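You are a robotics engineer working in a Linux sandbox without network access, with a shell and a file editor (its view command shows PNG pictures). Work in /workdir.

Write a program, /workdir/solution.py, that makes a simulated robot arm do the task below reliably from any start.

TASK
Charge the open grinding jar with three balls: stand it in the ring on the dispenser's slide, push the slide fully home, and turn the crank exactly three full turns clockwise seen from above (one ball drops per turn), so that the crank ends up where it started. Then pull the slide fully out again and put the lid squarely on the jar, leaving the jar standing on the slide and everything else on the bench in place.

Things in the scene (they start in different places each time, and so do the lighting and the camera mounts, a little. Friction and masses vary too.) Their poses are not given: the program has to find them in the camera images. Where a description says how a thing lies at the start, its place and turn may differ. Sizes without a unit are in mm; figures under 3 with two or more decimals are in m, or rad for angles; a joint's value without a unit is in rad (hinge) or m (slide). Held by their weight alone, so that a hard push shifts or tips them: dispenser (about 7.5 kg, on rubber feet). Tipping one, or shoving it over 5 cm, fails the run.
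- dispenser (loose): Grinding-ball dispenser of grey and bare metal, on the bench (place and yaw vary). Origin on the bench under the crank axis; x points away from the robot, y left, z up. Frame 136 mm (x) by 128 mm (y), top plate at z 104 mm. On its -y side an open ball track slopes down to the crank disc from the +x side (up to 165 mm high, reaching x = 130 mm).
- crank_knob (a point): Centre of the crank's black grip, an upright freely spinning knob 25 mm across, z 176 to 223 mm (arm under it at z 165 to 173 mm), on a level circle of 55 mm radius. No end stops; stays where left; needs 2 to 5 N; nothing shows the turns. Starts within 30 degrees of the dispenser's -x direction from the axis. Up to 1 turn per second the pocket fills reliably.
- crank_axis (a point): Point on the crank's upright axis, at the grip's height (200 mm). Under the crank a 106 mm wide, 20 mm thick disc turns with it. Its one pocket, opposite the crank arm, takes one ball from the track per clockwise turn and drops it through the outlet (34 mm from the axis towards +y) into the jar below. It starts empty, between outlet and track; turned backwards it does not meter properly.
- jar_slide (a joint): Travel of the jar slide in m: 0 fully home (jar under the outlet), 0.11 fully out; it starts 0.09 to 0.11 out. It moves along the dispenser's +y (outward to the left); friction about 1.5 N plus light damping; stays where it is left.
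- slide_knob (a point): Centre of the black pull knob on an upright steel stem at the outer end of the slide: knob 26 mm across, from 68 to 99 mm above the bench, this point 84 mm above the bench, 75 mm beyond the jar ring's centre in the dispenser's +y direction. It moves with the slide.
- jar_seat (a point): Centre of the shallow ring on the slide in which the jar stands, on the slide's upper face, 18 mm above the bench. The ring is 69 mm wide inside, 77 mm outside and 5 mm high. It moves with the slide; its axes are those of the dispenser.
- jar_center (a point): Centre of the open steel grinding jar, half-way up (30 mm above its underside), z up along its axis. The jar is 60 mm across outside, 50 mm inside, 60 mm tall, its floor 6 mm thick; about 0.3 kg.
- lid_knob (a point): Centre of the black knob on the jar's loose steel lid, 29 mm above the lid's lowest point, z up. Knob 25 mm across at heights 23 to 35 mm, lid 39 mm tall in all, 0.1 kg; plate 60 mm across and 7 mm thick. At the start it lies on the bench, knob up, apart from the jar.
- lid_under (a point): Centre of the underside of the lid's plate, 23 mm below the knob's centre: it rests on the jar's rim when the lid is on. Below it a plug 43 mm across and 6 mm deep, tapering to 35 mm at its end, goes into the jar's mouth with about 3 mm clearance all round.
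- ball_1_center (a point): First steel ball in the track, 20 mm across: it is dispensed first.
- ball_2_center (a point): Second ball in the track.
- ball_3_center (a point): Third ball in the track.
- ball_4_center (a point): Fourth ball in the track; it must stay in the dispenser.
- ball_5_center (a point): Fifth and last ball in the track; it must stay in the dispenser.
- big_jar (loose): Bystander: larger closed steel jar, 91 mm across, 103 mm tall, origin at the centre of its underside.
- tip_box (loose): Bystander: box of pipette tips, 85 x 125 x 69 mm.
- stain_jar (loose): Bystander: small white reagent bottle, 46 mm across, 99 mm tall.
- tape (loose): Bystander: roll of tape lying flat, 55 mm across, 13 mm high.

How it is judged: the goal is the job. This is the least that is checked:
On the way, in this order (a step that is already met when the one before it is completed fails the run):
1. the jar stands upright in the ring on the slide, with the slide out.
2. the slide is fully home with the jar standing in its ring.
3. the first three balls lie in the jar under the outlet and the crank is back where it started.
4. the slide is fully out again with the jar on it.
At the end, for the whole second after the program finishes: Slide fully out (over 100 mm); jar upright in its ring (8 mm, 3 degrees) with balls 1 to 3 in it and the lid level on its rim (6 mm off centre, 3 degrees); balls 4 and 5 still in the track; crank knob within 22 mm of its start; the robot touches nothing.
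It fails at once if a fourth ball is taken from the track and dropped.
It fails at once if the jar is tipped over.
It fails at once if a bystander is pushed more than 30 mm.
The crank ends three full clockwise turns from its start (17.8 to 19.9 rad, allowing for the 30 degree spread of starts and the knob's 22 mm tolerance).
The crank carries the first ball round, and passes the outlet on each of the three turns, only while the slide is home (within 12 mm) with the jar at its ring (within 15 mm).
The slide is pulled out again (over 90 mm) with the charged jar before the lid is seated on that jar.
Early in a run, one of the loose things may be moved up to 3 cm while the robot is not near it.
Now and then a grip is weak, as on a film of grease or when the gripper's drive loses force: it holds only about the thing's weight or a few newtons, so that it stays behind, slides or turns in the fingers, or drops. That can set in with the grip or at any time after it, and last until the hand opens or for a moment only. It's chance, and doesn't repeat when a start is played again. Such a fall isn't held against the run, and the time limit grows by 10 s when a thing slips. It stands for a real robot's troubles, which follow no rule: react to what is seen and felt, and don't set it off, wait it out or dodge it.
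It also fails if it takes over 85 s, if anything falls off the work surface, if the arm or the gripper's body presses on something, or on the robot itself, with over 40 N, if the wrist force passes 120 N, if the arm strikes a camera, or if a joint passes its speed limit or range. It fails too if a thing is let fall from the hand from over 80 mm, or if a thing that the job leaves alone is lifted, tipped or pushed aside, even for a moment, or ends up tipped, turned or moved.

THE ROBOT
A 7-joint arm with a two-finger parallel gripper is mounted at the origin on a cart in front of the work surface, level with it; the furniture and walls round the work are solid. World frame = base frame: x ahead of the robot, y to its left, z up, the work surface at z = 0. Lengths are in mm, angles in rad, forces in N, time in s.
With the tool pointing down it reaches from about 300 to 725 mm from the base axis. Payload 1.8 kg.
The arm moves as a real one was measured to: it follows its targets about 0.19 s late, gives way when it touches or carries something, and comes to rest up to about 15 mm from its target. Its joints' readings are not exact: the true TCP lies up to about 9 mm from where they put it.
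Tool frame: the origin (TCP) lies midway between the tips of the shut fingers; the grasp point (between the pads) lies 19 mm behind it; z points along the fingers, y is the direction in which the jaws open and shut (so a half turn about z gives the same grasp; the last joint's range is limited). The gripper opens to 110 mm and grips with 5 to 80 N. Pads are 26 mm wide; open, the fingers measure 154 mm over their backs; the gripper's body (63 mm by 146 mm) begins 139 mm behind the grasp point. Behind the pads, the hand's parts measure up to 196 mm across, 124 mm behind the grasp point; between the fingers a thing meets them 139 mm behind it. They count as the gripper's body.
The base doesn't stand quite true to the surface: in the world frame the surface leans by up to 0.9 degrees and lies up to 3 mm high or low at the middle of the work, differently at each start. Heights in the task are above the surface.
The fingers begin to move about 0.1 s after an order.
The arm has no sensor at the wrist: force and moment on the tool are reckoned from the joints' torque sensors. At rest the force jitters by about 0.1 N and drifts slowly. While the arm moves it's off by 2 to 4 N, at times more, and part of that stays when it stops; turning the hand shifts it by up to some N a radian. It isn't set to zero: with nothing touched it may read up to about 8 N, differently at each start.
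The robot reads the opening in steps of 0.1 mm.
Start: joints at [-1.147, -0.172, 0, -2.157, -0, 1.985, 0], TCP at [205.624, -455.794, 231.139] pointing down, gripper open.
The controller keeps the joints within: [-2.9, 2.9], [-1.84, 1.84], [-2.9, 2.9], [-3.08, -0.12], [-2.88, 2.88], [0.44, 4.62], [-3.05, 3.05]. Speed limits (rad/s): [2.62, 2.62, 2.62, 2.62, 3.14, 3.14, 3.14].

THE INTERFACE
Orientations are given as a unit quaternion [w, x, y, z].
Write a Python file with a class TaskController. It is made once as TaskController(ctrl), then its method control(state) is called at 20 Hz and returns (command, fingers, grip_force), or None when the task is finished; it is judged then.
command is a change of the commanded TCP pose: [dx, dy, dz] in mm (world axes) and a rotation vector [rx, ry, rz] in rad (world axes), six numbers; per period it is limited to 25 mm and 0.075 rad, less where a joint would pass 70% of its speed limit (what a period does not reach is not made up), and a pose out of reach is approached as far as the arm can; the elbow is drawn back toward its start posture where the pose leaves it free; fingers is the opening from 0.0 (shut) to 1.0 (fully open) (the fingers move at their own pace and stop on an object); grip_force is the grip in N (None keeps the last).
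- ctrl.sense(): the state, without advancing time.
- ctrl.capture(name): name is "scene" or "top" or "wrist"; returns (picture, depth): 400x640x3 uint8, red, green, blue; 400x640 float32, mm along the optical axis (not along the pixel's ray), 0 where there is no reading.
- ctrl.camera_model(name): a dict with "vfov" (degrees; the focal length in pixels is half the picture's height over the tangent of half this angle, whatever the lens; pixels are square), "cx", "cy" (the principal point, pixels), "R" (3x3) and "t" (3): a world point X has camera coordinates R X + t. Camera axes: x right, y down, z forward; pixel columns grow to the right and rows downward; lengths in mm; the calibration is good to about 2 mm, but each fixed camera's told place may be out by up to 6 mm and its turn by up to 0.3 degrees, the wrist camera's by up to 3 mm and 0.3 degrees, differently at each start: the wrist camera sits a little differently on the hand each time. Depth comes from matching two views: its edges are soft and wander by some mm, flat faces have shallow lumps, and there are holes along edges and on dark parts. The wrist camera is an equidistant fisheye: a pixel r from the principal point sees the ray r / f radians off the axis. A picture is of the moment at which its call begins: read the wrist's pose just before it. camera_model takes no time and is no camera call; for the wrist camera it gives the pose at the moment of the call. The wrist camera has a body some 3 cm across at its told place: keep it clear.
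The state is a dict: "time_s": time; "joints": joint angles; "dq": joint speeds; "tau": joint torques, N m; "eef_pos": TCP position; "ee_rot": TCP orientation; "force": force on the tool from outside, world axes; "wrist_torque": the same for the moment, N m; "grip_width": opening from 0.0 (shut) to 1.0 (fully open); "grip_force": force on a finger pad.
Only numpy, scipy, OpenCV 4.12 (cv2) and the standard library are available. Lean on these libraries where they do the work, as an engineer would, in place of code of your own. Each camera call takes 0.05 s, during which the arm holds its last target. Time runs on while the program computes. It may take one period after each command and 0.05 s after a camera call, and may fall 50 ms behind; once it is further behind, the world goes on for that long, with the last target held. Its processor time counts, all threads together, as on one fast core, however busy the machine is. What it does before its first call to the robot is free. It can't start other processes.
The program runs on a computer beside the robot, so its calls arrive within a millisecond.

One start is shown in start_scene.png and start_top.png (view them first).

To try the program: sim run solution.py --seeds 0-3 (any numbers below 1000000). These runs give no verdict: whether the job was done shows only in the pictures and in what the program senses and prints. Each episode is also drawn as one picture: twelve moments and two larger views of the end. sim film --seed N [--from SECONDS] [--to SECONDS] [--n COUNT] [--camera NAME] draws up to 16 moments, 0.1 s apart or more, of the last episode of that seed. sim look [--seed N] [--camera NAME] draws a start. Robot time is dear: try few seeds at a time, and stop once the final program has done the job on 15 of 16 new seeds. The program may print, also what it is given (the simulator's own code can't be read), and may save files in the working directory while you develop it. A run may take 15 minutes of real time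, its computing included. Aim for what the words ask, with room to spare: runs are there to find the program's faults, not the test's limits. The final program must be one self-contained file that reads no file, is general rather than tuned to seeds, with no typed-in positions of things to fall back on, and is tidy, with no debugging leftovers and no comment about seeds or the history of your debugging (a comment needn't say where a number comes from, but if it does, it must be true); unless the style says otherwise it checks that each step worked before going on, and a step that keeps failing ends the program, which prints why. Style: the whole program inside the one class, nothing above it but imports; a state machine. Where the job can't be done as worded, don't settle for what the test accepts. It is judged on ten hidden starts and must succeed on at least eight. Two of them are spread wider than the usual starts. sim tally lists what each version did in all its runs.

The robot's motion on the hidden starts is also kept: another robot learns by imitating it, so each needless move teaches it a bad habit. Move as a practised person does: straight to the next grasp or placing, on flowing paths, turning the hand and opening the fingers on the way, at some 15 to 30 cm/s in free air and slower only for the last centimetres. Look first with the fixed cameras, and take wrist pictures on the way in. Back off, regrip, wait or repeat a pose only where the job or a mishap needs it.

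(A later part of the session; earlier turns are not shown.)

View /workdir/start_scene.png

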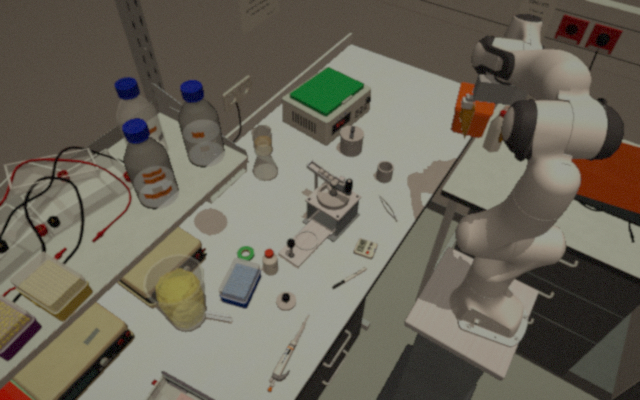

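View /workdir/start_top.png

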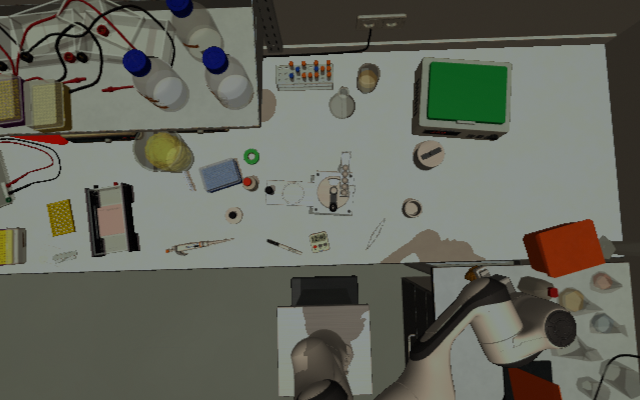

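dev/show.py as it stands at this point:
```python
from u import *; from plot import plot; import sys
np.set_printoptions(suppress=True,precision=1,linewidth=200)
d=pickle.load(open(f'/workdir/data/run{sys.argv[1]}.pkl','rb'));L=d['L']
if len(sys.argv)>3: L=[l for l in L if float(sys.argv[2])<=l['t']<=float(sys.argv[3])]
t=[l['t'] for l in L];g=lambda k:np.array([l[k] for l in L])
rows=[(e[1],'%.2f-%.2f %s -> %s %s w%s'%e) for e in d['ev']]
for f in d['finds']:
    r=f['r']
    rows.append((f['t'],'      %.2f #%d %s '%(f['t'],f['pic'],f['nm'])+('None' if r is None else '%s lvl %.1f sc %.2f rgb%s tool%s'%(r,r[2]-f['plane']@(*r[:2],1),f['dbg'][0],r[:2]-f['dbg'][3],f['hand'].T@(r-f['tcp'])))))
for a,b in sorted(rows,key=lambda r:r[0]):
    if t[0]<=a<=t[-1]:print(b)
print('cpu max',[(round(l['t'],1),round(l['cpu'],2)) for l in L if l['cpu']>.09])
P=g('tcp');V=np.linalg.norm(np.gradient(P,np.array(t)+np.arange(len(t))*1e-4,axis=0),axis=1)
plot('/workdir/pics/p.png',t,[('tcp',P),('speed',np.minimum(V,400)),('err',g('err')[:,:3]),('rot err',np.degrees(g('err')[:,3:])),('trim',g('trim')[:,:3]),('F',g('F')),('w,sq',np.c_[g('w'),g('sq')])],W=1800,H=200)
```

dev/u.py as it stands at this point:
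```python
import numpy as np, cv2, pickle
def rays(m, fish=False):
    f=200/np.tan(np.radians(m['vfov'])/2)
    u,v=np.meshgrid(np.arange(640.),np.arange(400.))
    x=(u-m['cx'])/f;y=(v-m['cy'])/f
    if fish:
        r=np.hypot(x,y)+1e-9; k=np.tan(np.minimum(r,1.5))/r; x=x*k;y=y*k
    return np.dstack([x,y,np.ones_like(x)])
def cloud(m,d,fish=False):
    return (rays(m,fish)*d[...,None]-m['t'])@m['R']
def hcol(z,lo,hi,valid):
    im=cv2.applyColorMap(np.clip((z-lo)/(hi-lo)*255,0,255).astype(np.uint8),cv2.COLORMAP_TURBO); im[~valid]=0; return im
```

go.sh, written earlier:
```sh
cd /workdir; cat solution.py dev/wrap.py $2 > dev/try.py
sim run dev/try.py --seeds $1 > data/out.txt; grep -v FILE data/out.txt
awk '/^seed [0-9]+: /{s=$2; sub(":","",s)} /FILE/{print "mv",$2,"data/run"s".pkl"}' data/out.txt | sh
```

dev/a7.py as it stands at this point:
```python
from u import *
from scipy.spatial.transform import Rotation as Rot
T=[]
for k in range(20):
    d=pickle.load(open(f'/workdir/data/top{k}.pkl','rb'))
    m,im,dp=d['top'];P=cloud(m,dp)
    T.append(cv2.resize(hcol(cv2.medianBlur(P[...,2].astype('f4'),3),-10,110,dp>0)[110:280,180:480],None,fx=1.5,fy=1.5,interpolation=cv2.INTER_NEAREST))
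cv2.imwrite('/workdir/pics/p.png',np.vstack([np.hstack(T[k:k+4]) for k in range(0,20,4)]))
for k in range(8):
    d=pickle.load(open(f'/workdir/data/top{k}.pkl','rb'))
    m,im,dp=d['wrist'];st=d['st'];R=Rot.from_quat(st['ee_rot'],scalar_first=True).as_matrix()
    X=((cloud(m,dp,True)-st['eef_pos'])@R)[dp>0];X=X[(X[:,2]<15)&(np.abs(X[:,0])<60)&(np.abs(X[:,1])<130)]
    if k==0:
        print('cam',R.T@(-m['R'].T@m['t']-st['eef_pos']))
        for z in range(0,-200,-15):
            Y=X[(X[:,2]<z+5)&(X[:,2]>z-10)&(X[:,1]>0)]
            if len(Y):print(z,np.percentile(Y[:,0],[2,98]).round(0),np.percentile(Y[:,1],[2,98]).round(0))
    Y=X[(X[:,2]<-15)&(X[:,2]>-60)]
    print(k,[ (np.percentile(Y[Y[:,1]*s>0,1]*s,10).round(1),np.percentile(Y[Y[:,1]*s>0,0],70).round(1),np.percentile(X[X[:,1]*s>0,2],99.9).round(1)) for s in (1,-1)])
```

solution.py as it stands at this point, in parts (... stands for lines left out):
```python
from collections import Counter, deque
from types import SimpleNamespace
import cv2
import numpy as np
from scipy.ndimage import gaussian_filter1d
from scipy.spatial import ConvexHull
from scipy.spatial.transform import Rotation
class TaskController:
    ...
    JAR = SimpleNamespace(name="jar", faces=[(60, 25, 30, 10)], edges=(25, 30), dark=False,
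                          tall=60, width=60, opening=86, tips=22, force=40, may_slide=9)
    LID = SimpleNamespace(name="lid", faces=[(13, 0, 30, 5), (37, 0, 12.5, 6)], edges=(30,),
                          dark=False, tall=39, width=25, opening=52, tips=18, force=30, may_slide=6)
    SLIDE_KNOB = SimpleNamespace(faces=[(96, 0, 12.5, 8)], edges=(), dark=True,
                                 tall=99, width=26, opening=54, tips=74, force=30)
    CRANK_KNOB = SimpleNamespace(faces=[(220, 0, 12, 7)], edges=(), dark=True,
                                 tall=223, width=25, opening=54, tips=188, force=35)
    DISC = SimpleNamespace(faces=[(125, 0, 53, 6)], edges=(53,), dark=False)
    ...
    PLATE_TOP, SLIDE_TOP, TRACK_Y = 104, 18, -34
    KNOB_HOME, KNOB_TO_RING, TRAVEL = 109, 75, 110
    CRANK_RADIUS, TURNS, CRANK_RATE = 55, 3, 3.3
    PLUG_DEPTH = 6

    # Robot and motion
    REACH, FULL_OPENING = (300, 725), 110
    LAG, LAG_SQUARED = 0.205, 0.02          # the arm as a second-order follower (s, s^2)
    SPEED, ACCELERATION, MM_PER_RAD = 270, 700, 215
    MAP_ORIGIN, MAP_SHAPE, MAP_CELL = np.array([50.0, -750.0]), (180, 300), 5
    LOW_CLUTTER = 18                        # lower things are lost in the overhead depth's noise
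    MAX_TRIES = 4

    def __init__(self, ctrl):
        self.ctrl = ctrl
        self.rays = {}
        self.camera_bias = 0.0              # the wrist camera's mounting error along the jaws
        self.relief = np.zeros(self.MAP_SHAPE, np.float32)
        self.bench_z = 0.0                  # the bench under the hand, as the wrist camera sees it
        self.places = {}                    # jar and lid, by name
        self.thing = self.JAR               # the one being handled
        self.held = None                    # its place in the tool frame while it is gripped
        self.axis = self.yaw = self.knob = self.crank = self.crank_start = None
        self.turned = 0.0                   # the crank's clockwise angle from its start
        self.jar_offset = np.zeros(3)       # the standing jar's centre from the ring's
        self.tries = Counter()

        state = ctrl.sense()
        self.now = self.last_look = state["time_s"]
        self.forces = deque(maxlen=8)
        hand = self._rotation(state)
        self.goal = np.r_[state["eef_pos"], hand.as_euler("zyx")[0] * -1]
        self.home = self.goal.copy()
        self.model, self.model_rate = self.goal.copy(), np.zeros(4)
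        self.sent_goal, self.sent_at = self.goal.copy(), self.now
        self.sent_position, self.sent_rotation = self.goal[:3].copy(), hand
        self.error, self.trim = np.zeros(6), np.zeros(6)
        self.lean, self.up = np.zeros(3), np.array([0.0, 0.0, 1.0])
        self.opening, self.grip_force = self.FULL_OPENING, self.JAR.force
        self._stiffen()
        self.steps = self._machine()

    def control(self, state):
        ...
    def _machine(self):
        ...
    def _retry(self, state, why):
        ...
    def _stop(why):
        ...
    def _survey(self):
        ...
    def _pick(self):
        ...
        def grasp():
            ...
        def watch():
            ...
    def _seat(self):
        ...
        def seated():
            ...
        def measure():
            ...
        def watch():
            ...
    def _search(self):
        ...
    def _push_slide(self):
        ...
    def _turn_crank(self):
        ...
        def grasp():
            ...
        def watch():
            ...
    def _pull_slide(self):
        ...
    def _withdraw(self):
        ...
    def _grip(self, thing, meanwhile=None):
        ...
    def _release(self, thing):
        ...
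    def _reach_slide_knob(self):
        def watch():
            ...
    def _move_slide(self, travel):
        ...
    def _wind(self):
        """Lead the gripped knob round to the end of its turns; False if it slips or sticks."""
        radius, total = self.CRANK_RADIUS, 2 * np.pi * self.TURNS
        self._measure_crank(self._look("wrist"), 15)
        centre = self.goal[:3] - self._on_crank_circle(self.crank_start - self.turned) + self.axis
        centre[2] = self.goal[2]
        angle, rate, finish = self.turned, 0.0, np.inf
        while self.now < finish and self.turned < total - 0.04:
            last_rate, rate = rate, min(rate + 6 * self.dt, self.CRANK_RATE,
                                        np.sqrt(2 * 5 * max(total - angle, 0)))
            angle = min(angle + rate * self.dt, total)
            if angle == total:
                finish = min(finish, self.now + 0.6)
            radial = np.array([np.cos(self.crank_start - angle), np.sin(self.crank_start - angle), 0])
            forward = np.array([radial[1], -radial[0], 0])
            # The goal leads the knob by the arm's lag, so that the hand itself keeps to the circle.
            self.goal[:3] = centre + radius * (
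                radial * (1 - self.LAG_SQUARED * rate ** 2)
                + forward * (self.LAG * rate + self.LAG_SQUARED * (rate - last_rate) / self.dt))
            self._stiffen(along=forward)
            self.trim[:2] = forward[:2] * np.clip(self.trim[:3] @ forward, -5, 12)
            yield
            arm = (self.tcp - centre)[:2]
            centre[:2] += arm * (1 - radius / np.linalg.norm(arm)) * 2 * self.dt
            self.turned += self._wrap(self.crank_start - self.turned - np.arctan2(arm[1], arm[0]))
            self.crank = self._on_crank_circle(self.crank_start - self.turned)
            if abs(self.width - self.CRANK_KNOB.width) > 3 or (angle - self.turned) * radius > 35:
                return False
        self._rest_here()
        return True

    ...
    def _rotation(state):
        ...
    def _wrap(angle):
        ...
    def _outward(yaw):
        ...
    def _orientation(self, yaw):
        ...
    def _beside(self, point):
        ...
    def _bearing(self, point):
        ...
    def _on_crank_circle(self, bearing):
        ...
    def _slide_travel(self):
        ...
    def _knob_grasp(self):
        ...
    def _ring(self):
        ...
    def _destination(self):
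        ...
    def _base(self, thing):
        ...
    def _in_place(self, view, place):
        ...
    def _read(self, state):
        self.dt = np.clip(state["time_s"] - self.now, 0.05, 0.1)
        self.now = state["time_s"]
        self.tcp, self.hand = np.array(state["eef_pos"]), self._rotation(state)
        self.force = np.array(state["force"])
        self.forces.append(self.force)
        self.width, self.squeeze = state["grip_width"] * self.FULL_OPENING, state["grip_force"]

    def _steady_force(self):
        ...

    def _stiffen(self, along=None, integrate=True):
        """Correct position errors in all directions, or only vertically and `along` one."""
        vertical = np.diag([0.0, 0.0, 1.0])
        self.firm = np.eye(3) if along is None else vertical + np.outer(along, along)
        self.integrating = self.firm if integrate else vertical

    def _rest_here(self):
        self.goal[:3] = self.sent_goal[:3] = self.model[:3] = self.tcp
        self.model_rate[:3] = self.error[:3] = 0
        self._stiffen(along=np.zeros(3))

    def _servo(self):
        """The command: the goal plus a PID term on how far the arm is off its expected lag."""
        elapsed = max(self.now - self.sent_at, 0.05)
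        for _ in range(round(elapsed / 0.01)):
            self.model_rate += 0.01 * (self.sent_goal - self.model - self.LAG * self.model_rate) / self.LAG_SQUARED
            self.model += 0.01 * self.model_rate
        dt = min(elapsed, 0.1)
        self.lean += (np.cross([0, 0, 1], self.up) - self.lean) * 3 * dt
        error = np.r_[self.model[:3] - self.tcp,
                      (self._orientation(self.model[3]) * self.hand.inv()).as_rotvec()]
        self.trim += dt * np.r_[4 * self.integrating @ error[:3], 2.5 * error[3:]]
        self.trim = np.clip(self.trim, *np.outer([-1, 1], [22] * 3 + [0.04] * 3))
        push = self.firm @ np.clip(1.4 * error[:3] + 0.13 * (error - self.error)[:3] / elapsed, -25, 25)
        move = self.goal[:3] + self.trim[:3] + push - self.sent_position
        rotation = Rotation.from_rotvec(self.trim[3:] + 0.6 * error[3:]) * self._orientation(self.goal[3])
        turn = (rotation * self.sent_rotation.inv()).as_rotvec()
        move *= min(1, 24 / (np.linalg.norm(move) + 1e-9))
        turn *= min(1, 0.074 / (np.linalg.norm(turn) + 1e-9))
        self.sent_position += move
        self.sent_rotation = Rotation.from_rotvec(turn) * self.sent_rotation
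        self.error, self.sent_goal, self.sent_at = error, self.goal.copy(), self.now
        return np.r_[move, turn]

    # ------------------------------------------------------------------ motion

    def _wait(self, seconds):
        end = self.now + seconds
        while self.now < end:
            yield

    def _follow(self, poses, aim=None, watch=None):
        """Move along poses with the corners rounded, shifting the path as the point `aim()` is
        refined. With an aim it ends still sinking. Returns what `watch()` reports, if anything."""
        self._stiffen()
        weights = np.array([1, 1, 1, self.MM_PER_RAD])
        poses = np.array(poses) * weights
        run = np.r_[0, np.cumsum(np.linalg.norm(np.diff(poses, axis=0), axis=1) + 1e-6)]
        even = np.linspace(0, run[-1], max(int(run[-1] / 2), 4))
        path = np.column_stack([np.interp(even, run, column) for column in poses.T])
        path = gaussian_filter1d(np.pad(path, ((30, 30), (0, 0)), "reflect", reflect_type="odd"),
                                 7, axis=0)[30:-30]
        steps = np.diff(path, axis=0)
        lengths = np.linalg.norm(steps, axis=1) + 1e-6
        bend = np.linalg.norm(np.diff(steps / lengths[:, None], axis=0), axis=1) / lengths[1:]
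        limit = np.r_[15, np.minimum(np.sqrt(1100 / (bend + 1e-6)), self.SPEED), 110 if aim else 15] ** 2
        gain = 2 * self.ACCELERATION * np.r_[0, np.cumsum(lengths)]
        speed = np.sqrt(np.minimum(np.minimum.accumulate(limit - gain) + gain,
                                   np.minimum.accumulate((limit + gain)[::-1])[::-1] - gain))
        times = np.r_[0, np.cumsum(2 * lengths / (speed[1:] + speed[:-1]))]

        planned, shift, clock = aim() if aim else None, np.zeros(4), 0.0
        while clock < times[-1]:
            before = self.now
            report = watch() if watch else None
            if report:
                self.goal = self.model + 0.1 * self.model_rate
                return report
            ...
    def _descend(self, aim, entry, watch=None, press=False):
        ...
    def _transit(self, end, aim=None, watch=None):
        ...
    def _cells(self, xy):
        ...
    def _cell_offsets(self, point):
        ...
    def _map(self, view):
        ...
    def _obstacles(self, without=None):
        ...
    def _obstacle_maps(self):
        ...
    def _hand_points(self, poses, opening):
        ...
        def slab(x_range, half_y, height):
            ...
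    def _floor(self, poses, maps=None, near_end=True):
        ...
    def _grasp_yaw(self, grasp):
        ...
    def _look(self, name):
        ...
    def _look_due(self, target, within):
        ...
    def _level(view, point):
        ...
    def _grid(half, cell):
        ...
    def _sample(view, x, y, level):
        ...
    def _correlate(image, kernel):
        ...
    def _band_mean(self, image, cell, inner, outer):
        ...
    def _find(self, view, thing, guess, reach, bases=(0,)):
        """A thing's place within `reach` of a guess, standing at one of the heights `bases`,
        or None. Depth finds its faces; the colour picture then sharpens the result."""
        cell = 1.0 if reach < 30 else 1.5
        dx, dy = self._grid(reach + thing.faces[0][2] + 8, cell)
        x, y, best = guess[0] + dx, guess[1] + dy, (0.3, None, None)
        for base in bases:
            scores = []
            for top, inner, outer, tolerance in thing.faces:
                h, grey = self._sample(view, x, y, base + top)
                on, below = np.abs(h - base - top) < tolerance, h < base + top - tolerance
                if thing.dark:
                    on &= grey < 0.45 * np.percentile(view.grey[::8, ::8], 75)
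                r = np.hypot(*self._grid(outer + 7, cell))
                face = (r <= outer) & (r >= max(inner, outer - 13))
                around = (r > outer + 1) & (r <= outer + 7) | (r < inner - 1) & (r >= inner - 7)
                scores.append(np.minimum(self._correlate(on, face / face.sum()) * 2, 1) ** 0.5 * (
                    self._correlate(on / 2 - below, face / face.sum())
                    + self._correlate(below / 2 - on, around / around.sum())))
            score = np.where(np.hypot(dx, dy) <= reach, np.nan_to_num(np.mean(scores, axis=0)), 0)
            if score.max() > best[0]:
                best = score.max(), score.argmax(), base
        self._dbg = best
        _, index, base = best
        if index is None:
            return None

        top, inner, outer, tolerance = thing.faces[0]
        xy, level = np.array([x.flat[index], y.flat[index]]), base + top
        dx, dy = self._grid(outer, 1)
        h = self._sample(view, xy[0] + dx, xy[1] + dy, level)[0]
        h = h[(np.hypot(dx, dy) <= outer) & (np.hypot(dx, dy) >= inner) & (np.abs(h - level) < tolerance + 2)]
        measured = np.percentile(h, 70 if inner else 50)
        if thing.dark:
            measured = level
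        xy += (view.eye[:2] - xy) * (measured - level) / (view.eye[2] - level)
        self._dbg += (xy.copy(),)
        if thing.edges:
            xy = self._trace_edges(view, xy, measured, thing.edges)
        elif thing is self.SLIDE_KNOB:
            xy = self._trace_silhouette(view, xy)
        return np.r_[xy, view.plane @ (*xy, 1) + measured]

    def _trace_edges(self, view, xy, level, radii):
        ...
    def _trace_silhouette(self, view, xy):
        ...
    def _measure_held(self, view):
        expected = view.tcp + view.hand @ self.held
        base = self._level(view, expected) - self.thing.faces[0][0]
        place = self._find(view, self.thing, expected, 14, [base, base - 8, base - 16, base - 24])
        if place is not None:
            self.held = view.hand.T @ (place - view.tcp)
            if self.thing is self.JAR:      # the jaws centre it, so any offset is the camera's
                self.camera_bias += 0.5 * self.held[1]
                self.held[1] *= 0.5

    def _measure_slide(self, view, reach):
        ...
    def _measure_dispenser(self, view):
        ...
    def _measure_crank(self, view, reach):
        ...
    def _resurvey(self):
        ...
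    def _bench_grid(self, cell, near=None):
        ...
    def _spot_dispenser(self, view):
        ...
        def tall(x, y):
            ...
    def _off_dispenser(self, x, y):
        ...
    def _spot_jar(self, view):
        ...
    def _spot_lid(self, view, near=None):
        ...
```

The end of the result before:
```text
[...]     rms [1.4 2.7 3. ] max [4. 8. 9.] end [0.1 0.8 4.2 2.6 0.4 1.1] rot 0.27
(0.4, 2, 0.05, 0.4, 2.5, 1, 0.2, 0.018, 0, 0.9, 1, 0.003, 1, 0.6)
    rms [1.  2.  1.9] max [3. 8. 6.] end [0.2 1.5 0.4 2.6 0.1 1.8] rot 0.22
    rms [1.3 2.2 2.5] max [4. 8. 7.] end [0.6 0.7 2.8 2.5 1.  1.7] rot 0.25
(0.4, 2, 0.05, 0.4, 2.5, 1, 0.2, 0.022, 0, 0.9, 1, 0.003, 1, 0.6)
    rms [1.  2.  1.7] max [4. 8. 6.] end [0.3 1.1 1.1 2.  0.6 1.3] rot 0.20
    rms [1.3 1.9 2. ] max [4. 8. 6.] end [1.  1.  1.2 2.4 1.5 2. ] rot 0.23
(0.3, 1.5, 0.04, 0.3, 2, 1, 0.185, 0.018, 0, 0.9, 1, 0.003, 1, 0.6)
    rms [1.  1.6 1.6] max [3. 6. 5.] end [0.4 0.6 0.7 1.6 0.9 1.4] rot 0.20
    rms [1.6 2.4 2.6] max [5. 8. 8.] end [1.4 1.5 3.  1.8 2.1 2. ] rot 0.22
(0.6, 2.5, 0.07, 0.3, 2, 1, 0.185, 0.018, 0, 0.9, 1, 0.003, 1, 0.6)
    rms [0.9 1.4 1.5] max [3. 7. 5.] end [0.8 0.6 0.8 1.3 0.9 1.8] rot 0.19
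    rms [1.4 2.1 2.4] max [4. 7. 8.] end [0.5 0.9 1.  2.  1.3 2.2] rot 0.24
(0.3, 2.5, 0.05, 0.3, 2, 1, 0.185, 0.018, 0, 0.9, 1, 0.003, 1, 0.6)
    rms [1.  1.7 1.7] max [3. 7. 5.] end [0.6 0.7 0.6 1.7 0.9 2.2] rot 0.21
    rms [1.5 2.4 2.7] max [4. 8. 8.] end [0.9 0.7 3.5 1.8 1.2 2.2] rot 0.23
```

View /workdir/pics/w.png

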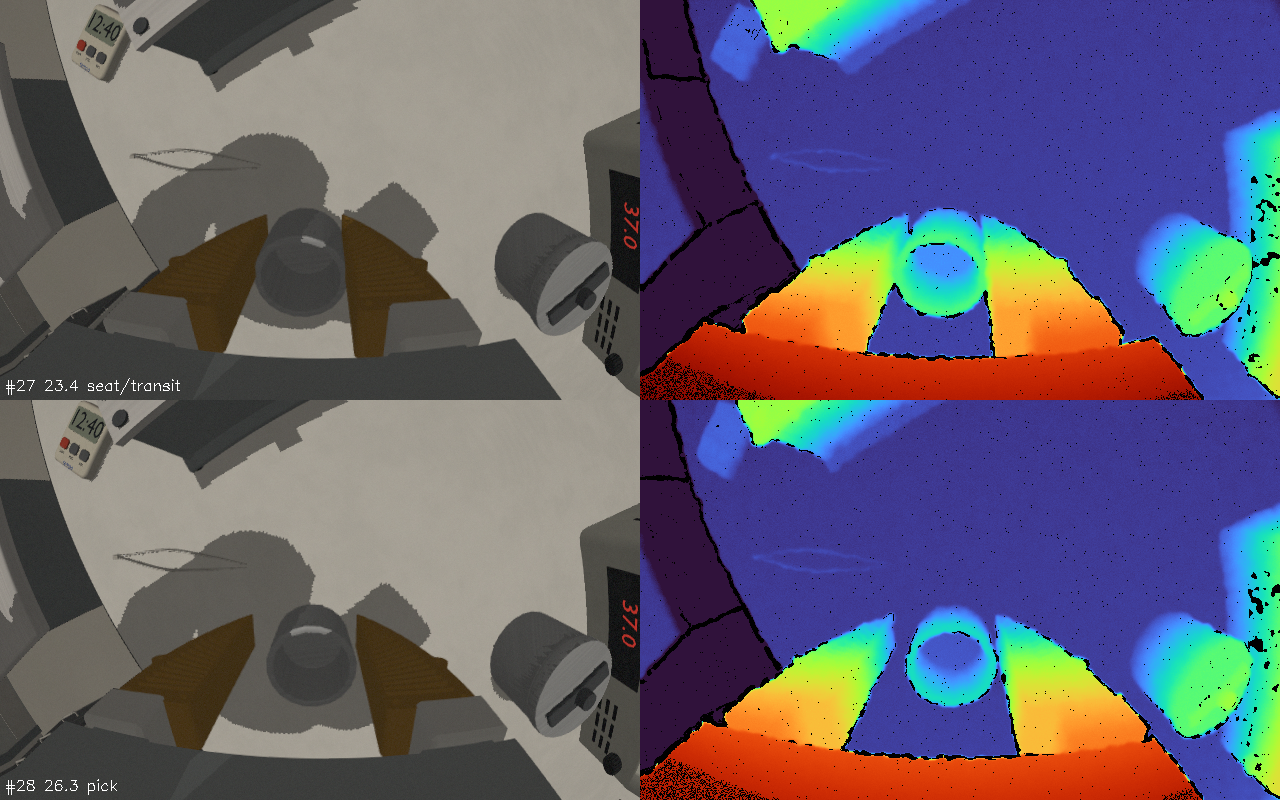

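```bash
cd /workdir; python3 - <<'E'
s=open('solution.py').read()
s=s.replace('''    LAG, LAG_SQUARED = 0.205, 0.02          # the arm as a second-order follower (s, s^2)
''','''    DELAY, LAG, LAG_SQUARED = 0.05, 0.185, 0.019    # the arm as a delayed second-order follower
''')
s=s.replace('''    MAX_TRIES = 4
''','''    MAX_TRIES = 4

    # The arm's links (modified DH: a, d, alpha; m) and its impedance as fitted to recorded moves:
    # stiffness and damping at the flange (linear, angular) and in the joints, and joint friction.
    LINKS = [(0, 0.333, 0), (0, 0, -90), (0, 0.316, 90), (0.0825, 0, 90), (-0.0825, 0.384, -90),
             (0, 0, 90), (0.088, 0, 90)]
    FLANGE, TOOL = 0.107, 0.3483
    STIFFNESS = (410, 16, (39, 28, 66, 29, 29, 33, 12.5))
    DAMPING = (36, 2, (2.3, 7.4, 4.9, 6.3, 4.8, 2.3, 1.2))
    FRICTION = np.array([0.53, 0.5, 1.0, 0.65, 0.56, 0.98, 0.4])
''')
s=s.replace('''        self.error, self.trim = np.zeros(6), np.zeros(6)
''','''        self.pipeline = deque([self.goal.copy()] * round(self.DELAY / 0.01))
        self.error, self.trim = np.zeros(6), np.zeros(6)
        self.posture, self.drag = np.array(state["joints"]), np.zeros(7)
''')
s=s.replace('''        self.force = np.array(state["force"])
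''','''        self.joints, self.force = np.array(state["joints"]), np.array(state["force"])
''')
a=s.index('    def _rest_here');b=s.index('    # ------------------------------------------------------------------ motion')
s=s[:a]+'''    def _rest_here(self):
        self.goal[:3] = self.sent_goal[:3] = self.model[:3] = self.tcp
        self.pipeline = deque([self.goal.copy()] * len(self.pipeline))
        self.model_rate[:3] = self.error[:3] = 0
        self._stiffen(along=np.zeros(3))

    def _jacobians(self):
        """The Jacobians (m, rad) of the flange and of the TCP."""
        frame, origin, axes, origins = np.eye(3), np.zeros(3), [], []
        for (a, d, alpha), angle in zip(self.LINKS, self.joints):
            origin = origin + frame[:, 0] * a
            frame = frame @ Rotation.from_euler("XZ", [np.radians(alpha), angle]).as_matrix()
            origin = origin + frame[:, 2] * d
            axes.append(frame[:, 2])
            origins.append(origin)
        return [np.vstack([np.cross(axes, origin + frame[:, 2] * length - origins).T, np.transpose(axes)])
                for length in (self.FLANGE, self.TOOL)]

    def _feed_forward(self, step, error, dt):
        """The command offset that overcomes the joints' friction and evens out their lags."""
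        flange, jacobian = self._jacobians()
        stiffness, damping = (flange.T @ np.diag([linear] * 3 + [angular] * 3) @ flange + np.diag(joints)
                              for linear, angular, joints in (self.STIFFNESS, self.DAMPING))
        inverse, metres = np.linalg.pinv(jacobian), np.array([1e-3] * 3 + [1] * 3)
        rates = inverse @ (np.r_[step[:3], 0, 0, step[3]] * metres) / dt
        elbow = 0.7 * (np.eye(7) - inverse @ jacobian) @ ((self.posture - self.joints) * [0, 1, 1, 1, 1, 1, 0])
        self.drag = np.clip(self.drag + (rates + elbow + inverse @ (error * metres)) * dt / 0.003, -1, 1)
        offset = np.linalg.solve(stiffness, self.FRICTION * self.drag + damping @ rates) - 0.13 * rates
        return jacobian @ offset / metres

    def _servo(self):
        """The command: the goal, a feed-forward, and a PID term on how far the arm is from where
        its usual lag would put it."""
        elapsed = max(self.now - self.sent_at, 0.05)
        for _ in range(round(elapsed / 0.01)):
            self.pipeline.append(self.sent_goal)
            pull = self.pipeline.popleft() - self.model - self.LAG * self.model_rate
            self.model_rate += 0.01 * pull / self.LAG_SQUARED
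            self.model += 0.01 * self.model_rate
        dt = min(elapsed, 0.1)
        self.lean += (np.cross([0, 0, 1], self.up) - self.lean) * 3 * dt
        error = np.r_[self.model[:3] - self.tcp,
                      (self._orientation(self.model[3]) * self.hand.inv()).as_rotvec()]
        self.trim += 2.2 * dt * np.r_[self.integrating @ error[:3], error[3:]]
        self.trim = np.clip(self.trim, *np.outer([-1, 1], [20] * 3 + [0.04] * 3))
        offset = self.trim + self._feed_forward(self.goal - self.sent_goal, np.r_[self.firm @ error[:3], error[3:]], dt)
        offset += np.r_[self.firm @ (0.45 * error + 0.05 * (error - self.error) / elapsed)[:3], 0.3 * error[3:]]
        move = self.goal[:3] + offset[:3] - self.sent_position
        turn = (Rotation.from_rotvec(offset[3:]) * self._orientation(self.goal[3]) * self.sent_rotation.inv()).as_rotvec()
        move *= min(1, 24.5 / (np.linalg.norm(move) + 1e-9))
        turn *= min(1, 0.074 / (np.linalg.norm(turn) + 1e-9))
        self.sent_position += move
        self.sent_rotation = Rotation.from_rotvec(turn) * self.sent_rotation
        self.error, self.sent_goal, self.sent_at = error, self.goal.copy(), self.now
        return np.r_[move, turn]

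'''+s[b:]
s=s.replace("np.minimum(self._correlate(on, face / face.sum()) * 2, 1) ** 0.5","np.clip(self._correlate(on, face / face.sum()) * 2, 0, 1) ** 0.5")
s=s.replace("expected, 14, [base","expected, 20, [base")
s=s.replace("self.LAG * rate + self.LAG_SQ","self.LAG * rate + self.LAG_SQ")
open('solution.py','w').write(s)
E
bash dev/go.sh 0; python3 dev/show.py 0
```

View /workdir/pics/p.png

```text
seed 0: ran (11.92 s, 0.32 s of it while the program computed)
  peaks (forces smoothed over 0.04 s; joint_speed as a share of its limit): {'wrist_N': 6.43, 'joint_speed': 0.28}
  printed:
    9.1 s: the slide did not go home; trying again
    9.6 s: the slide did not go home; trying again
    10.1 s: the slide did not go home; trying again
    Stopped: the slide did not go home (4 times)
seed 0 drawn, picture: /workdir/pics/film_23_0.png
1 run
0.00-0.05 survey -> pick [ 205.9 -456.3  232. ] w109.9
      1.06 #1 JAR [ 425.1 -338.    56.3] lvl 56.2 sc 0.61 rgb[2.5 1.5] tool[  46.7 -176.3  183.8]
      1.41 #2 JAR [ 425.  -338.8   57.3] lvl 56.2 sc 0.68 rgb[0.  2.5] tool[  70.  -107.9  180. ]
      1.76 #3 JAR [ 427.  -338.6   58.8] lvl 56.6 sc 0.68 rgb[0.  2.5] tool[ 61.2 -56.6 127.3]
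      2.11 #4 JAR [ 428.9 -338.4   61.4] lvl 58.3 sc 0.75 rgb[-1.5  0.5] tool[ 33.4 -20.8  64.4]
0.05-2.21 pick/transit -> None [ 416.7 -344.6   99.8] w86.0
2.21-3.01 pick/descend -> arrived [ 427.6 -336.7   23. ] w86.0
3.01-3.32 pick/grip -> True [ 426.7 -336.8   20.6] w57.9
0.05-3.32 pick -> seat [ 426.7 -336.8   20.6] w57.9
      3.77 #6 JAR [ 431.6 -337.2   72.6] lvl 68.6 sc 0.62 rgb[-3.   0.5] tool[  4.9   1.1 -42.8]
      4.12 #7 JAR [ 448.  -312.2  126.5] lvl 122.6 sc 0.60 rgb[-2.  0.] tool[  5.    0.6 -43.1]
      5.37 #8 JAR [ 591.2 -110.   247.7] lvl 242.0 sc 0.59 rgb[-1.  -1.5] tool[  5.4   0.  -43.1]
      5.37 #8 SLIDE_KNOB [497.5 128.5  97.7] lvl 96.0 sc 0.59 rgb[0. 0.] tool[ 168.9 -198.1  105.9]
      5.72 #9 JAR [587.  -48.6 261.1] lvl 255.0 sc 0.61 rgb[-1.  -1.5] tool[  4.9   0.1 -43. ]
      5.72 #9 SLIDE_KNOB [498.5 129.5  98.8] lvl 96.0 sc 0.64 rgb[0. 0.] tool[ 158.6 -129.   117. ]
      6.07 #10 JAR [545.6   7.5 239. ] lvl 232.8 sc 0.59 rgb[ 0. -2.] tool[  4.9   0.1 -43. ]
      6.07 #10 SLIDE_KNOB [498.5 130.3 100.1] lvl 96.0 sc 0.77 rgb[ 0.  -1.2] tool[130.5 -47.9  93.1]
      6.42 #11 JAR [512.8  38.6 161.7] lvl 155.3 sc 0.61 rgb[ 0. -2.] tool[  4.9   0.  -43.1]
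      6.42 #11 SLIDE_KNOB [496.5 135.3 101.2] lvl 96.0 sc 0.74 rgb[-0. -1.] tool[103.5 -10.9  15.7]
3.32-6.47 seat/transit -> None [506.5  41.5  95.4] w57.9
      6.77 #12 JAR [501.2  59.4 106.4] lvl 99.8 sc 0.64 rgb[ 0. -2.] tool[  4.9   0.  -43. ]
      6.77 #12 SLIDE_KNOB [495.8 137.6 101.9] lvl 96.0 sc 0.81 rgb[-0.7  0.3] tool[ 83.3   0.1 -39.4]
6.47-7.52 seat/descend -> touched [501.8  56.8  41.4] w57.9
      7.57 #13 JAR [500.9  62.6  84.4] lvl 77.9 sc 0.64 rgb[ 0.  -1.5] tool[  5.5   0.  -43.1]
      7.57 #13 SLIDE_KNOB [495.4 138.6 102. ] lvl 96.0 sc 0.78 rgb[-1.4  0. ] tool[ 81.5  -0.7 -61.4]
7.57-7.77 seat/release -> None [502.6  56.6  41.7] w79.1
3.32-7.77 seat -> push_slide [502.6  56.6  41.7] w79.1
      8.52 #14 JAR [502.5  61.6  85. ] lvl 77.2 sc 0.67 rgb[ 0.5 -3.5] tool[-65.9  -0.3  -9.3]
8.52-8.57 push_slide/descend -> arrived [496.5 138.8  80.7] w86.0
8.57-8.92 move_slide/grip -> True [497.3 138.2  82.4] w22.3
      9.02 #15 SLIDE_KNOB [496.5 137.7 103.4] lvl 96.0 sc 0.45 rgb[ 1.  -2.4] tool[ -0.7  -0.5 -21.1]
9.02-9.12 move_slide/release -> None [496.9 137.9  82.7] w45.2
8.57-9.12 move_slide -> False [496.9 137.9  82.7] w45.2
7.77-9.12 push_slide -> push_slide [496.9 137.9  82.7] w45.2
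9.12-9.12 push_slide/descend -> arrived [496.9 137.9  82.7] w45.2
9.12-9.42 move_slide/grip -> True [497.3 137.   83.8] w22.3
      9.52 #16 SLIDE_KNOB [496.5 137.5 103.4] lvl 96.0 sc 0.48 rgb[ 1.5 -3.2] tool[  0.3  -0.6 -19.6]
9.52-9.62 move_slide/release -> None [497.3 136.9  83.7] w45.2
9.12-9.62 move_slide -> False [497.3 136.9  83.7] w45.2
9.12-9.62 push_slide -> push_slide [497.3 136.9  83.7] w45.2
9.62-9.62 push_slide/descend -> arrived [497.3 136.9  83.7] w45.2
9.62-9.92 move_slide/grip -> True [497.5 136.1  83.7] w22.3
      10.02 #17 SLIDE_KNOB [496.7 137.6 103.4] lvl 96.0 sc 0.51 rgb[ 1.7 -2.9] tool[  1.5  -0.6 -19.7]
10.02-10.12 move_slide/release -> None [497.5 135.9  83.7] w45.2
9.62-10.12 move_slide -> False [497.5 135.9  83.7] w45.2
9.62-10.12 push_slide -> push_slide [497.5 135.9  83.7] w45.2
10.12-10.12 push_slide/descend -> arrived [497.5 135.9  83.7] w45.2
10.12-10.42 move_slide/grip -> True [497.6 135.3  83.6] w22.3
      10.52 #18 SLIDE_KNOB [496.7 137.6 103.4] lvl 96.0 sc 0.51 rgb[ 0. -3.] tool[  2.2  -0.6 -19.8]
10.52-10.62 move_slide/release -> None [497.6 135.2  83.6] w45.2
10.12-10.62 move_slide -> False [497.6 135.2  83.6] w45.2
10.12-10.62 push_slide -> stopped [497.6 135.2  83.6] w45.2
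cpu max [(0.1, 0.2), (3.1, 0.1)]
```

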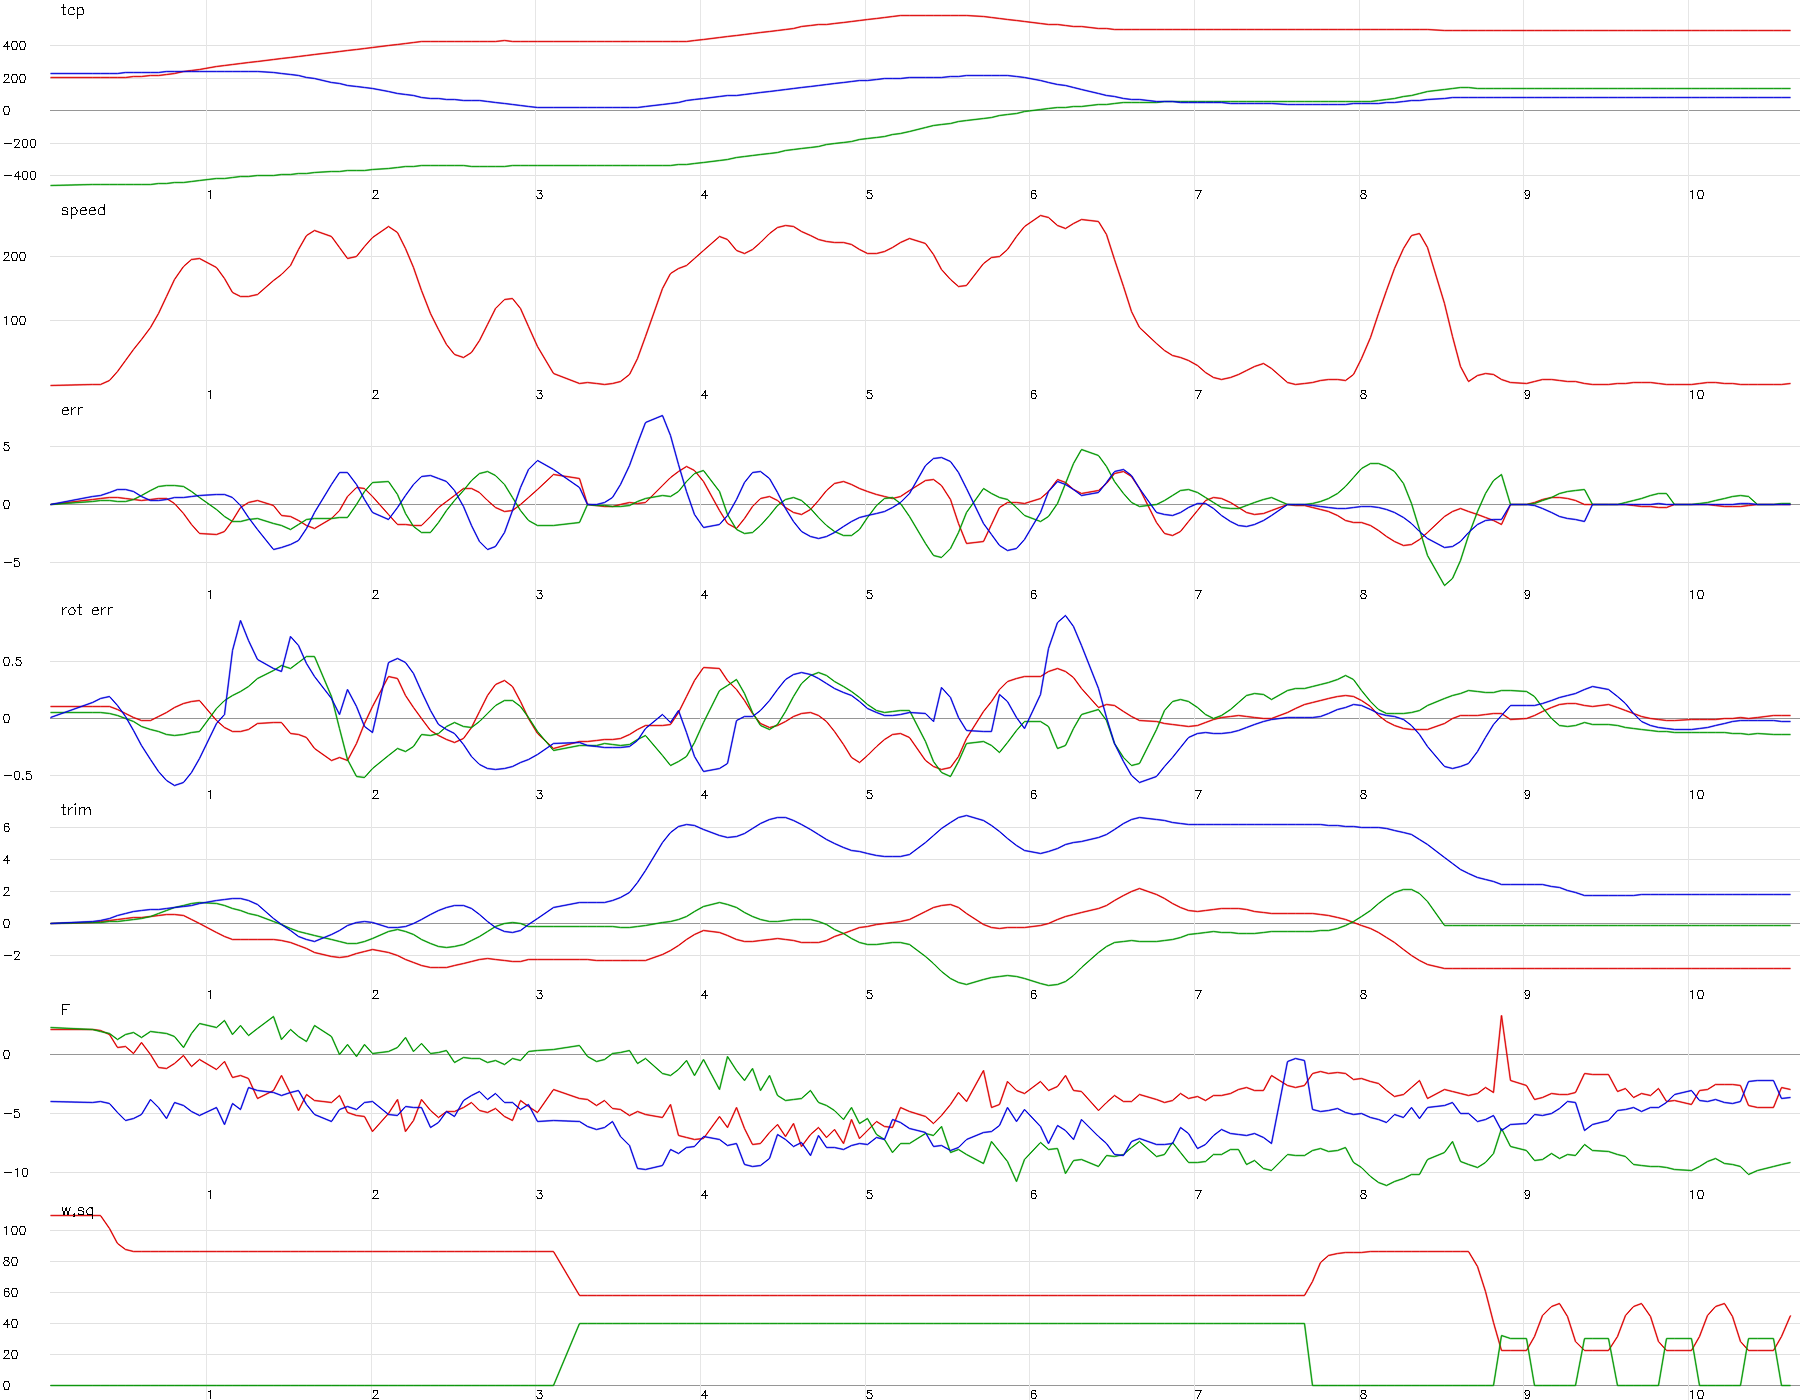

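```bash
cd /workdir; cat > dev/plan.py <<'E'
from u import *; import sys,time
from types import SimpleNamespace
sys.path.insert(0,'/workdir'); from solution import TaskController as T
tiles=[]
for k in eval(sys.argv[1]):
    d=pickle.load(open(f'/workdir/data/top{k}.pkl','rb'))
    c=T(SimpleNamespace(sense=lambda:d['st'],camera_model=lambda n:d[n][0],capture=lambda n:d[n][1:]))
    try: next(c._survey()); print(k,'FAIL'); continue
    except StopIteration: pass
    paths=[]
    def fol(poses,aim=None,watch=None):
        paths.append(np.array(poses));c.goal=np.array(poses[-1]);return None;yield
    c._follow=fol
    im=hcol(c._obstacles(),0,250,np.ones(c.MAP_SHAPE,bool))
    def go(e):
        t0=time.process_time();list(c._transit(e,lambda:0));return round(time.process_time()-t0,3)
    info=[]
    for th in (c.JAR,c.LID):
        c.thing=th;c.held=None;c.opening=th.opening
        g=c.places[th.name]+(0,0,th.tips-th.faces[0][0]);y=c._grasp_yaw(g)
        a=go(np.r_[g+(0,0,th.tall-th.tips+25),y]);c.goal=np.r_[g,y];c.held=np.array([0,0,th.tips-th.faces[0][0]]);c.opening=0
        b=go(np.r_[c._destination()+(0,0,th.tips-th.faces[0][0]+38),c.yaw+np.pi/2]);c.places[th.name]=c._destination();c.goal=np.r_[c._knob_grasp(),c.yaw+np.pi/2]
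        info.append((round(np.degrees(y)),a,b,[int(p[:,2].max()) for p in paths[-2:]],int(paths[-1][:,0].min())))
    print(k,info)
    S=2;im=cv2.resize(im,None,fx=S,fy=S,interpolation=cv2.INTER_NEAREST);pr=np.full((110,im.shape[1],3),255,np.uint8)
    for p,col in zip(paths,[(255,255,255),(0,0,255),(200,200,0),(255,0,255)]):
        q=((p[:,:2]-c.MAP_ORIGIN)/5+.5)*S;cv2.polylines(im,[q[:,::-1].astype(np.int32)],False,col,1)
        cv2.polylines(pr,[np.c_[im.shape[1]-q[:,1],108-p[:,2]/3].astype(np.int32)],False,col if col[1]<255 else (0,0,0),1)
    im=np.vstack([im[::-1,::-1][30:],pr])[:,60:-60].copy();cv2.putText(im,str(k),(5,20),0,.7,(255,255,255),2);tiles.append(im)
while len(tiles)%4:tiles.append(tiles[0]*0)
cv2.imwrite('/workdir/pics/p.png',np.vstack([np.hstack(tiles[k:k+4]) for k in range(0,len(tiles),4)]))
E
python3 dev/plan.py "range(12)"
```

View /workdir/pics/p.png

```text
0 [(3, 0.017, 0.11, [241, 200], 435), (100, 0.016, 0.095, [119, 140], 462)]
1 [(7, 0.016, 0.098, [240, 195], 452), (142, 0.016, 0.093, [119, 140], 452)]
2 [(-1, 0.016, 0.098, [231, 100], 341), (89, 0.016, 0.093, [119, 140], 462)]
3 [(-50, 0.029, 0.1, [231, 198], 489), (48, 0.016, 0.092, [119, 140], 498)]
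4 [(-9, 0.016, 0.126, [231, 100], 344), (96, 0.015, 0.094, [119, 140], 465)]
5 [(78, 0.016, 0.095, [231, 200], 511), (100, 0.016, 0.081, [119, 140], 459)]
6 [(-20, 0.016, 0.099, [238, 200], 393), (107, 0.015, 0.082, [119, 140], 525)]
7 [(37, 0.004, 0.094, [231, 90], 470), (29, 0.016, 0.095, [243, 200], 522)]
8 [(46, 0.016, 0.096, [241, 141], 459), (99, 0.016, 0.098, [243, 163], 333)]
9 [(93, 0.016, 0.081, [233, 90], 491), (101, 0.016, 0.111, [243, 140], 389)]
10 [(53, 0.016, 0.081, [231, 90], 366), (98, 0.016, 0.109, [243, 163], 338)]
11 [(-6, 0.016, 0.081, [231, 90], 435), (76, 0.016, 0.114, [243, 193], 402)]
```

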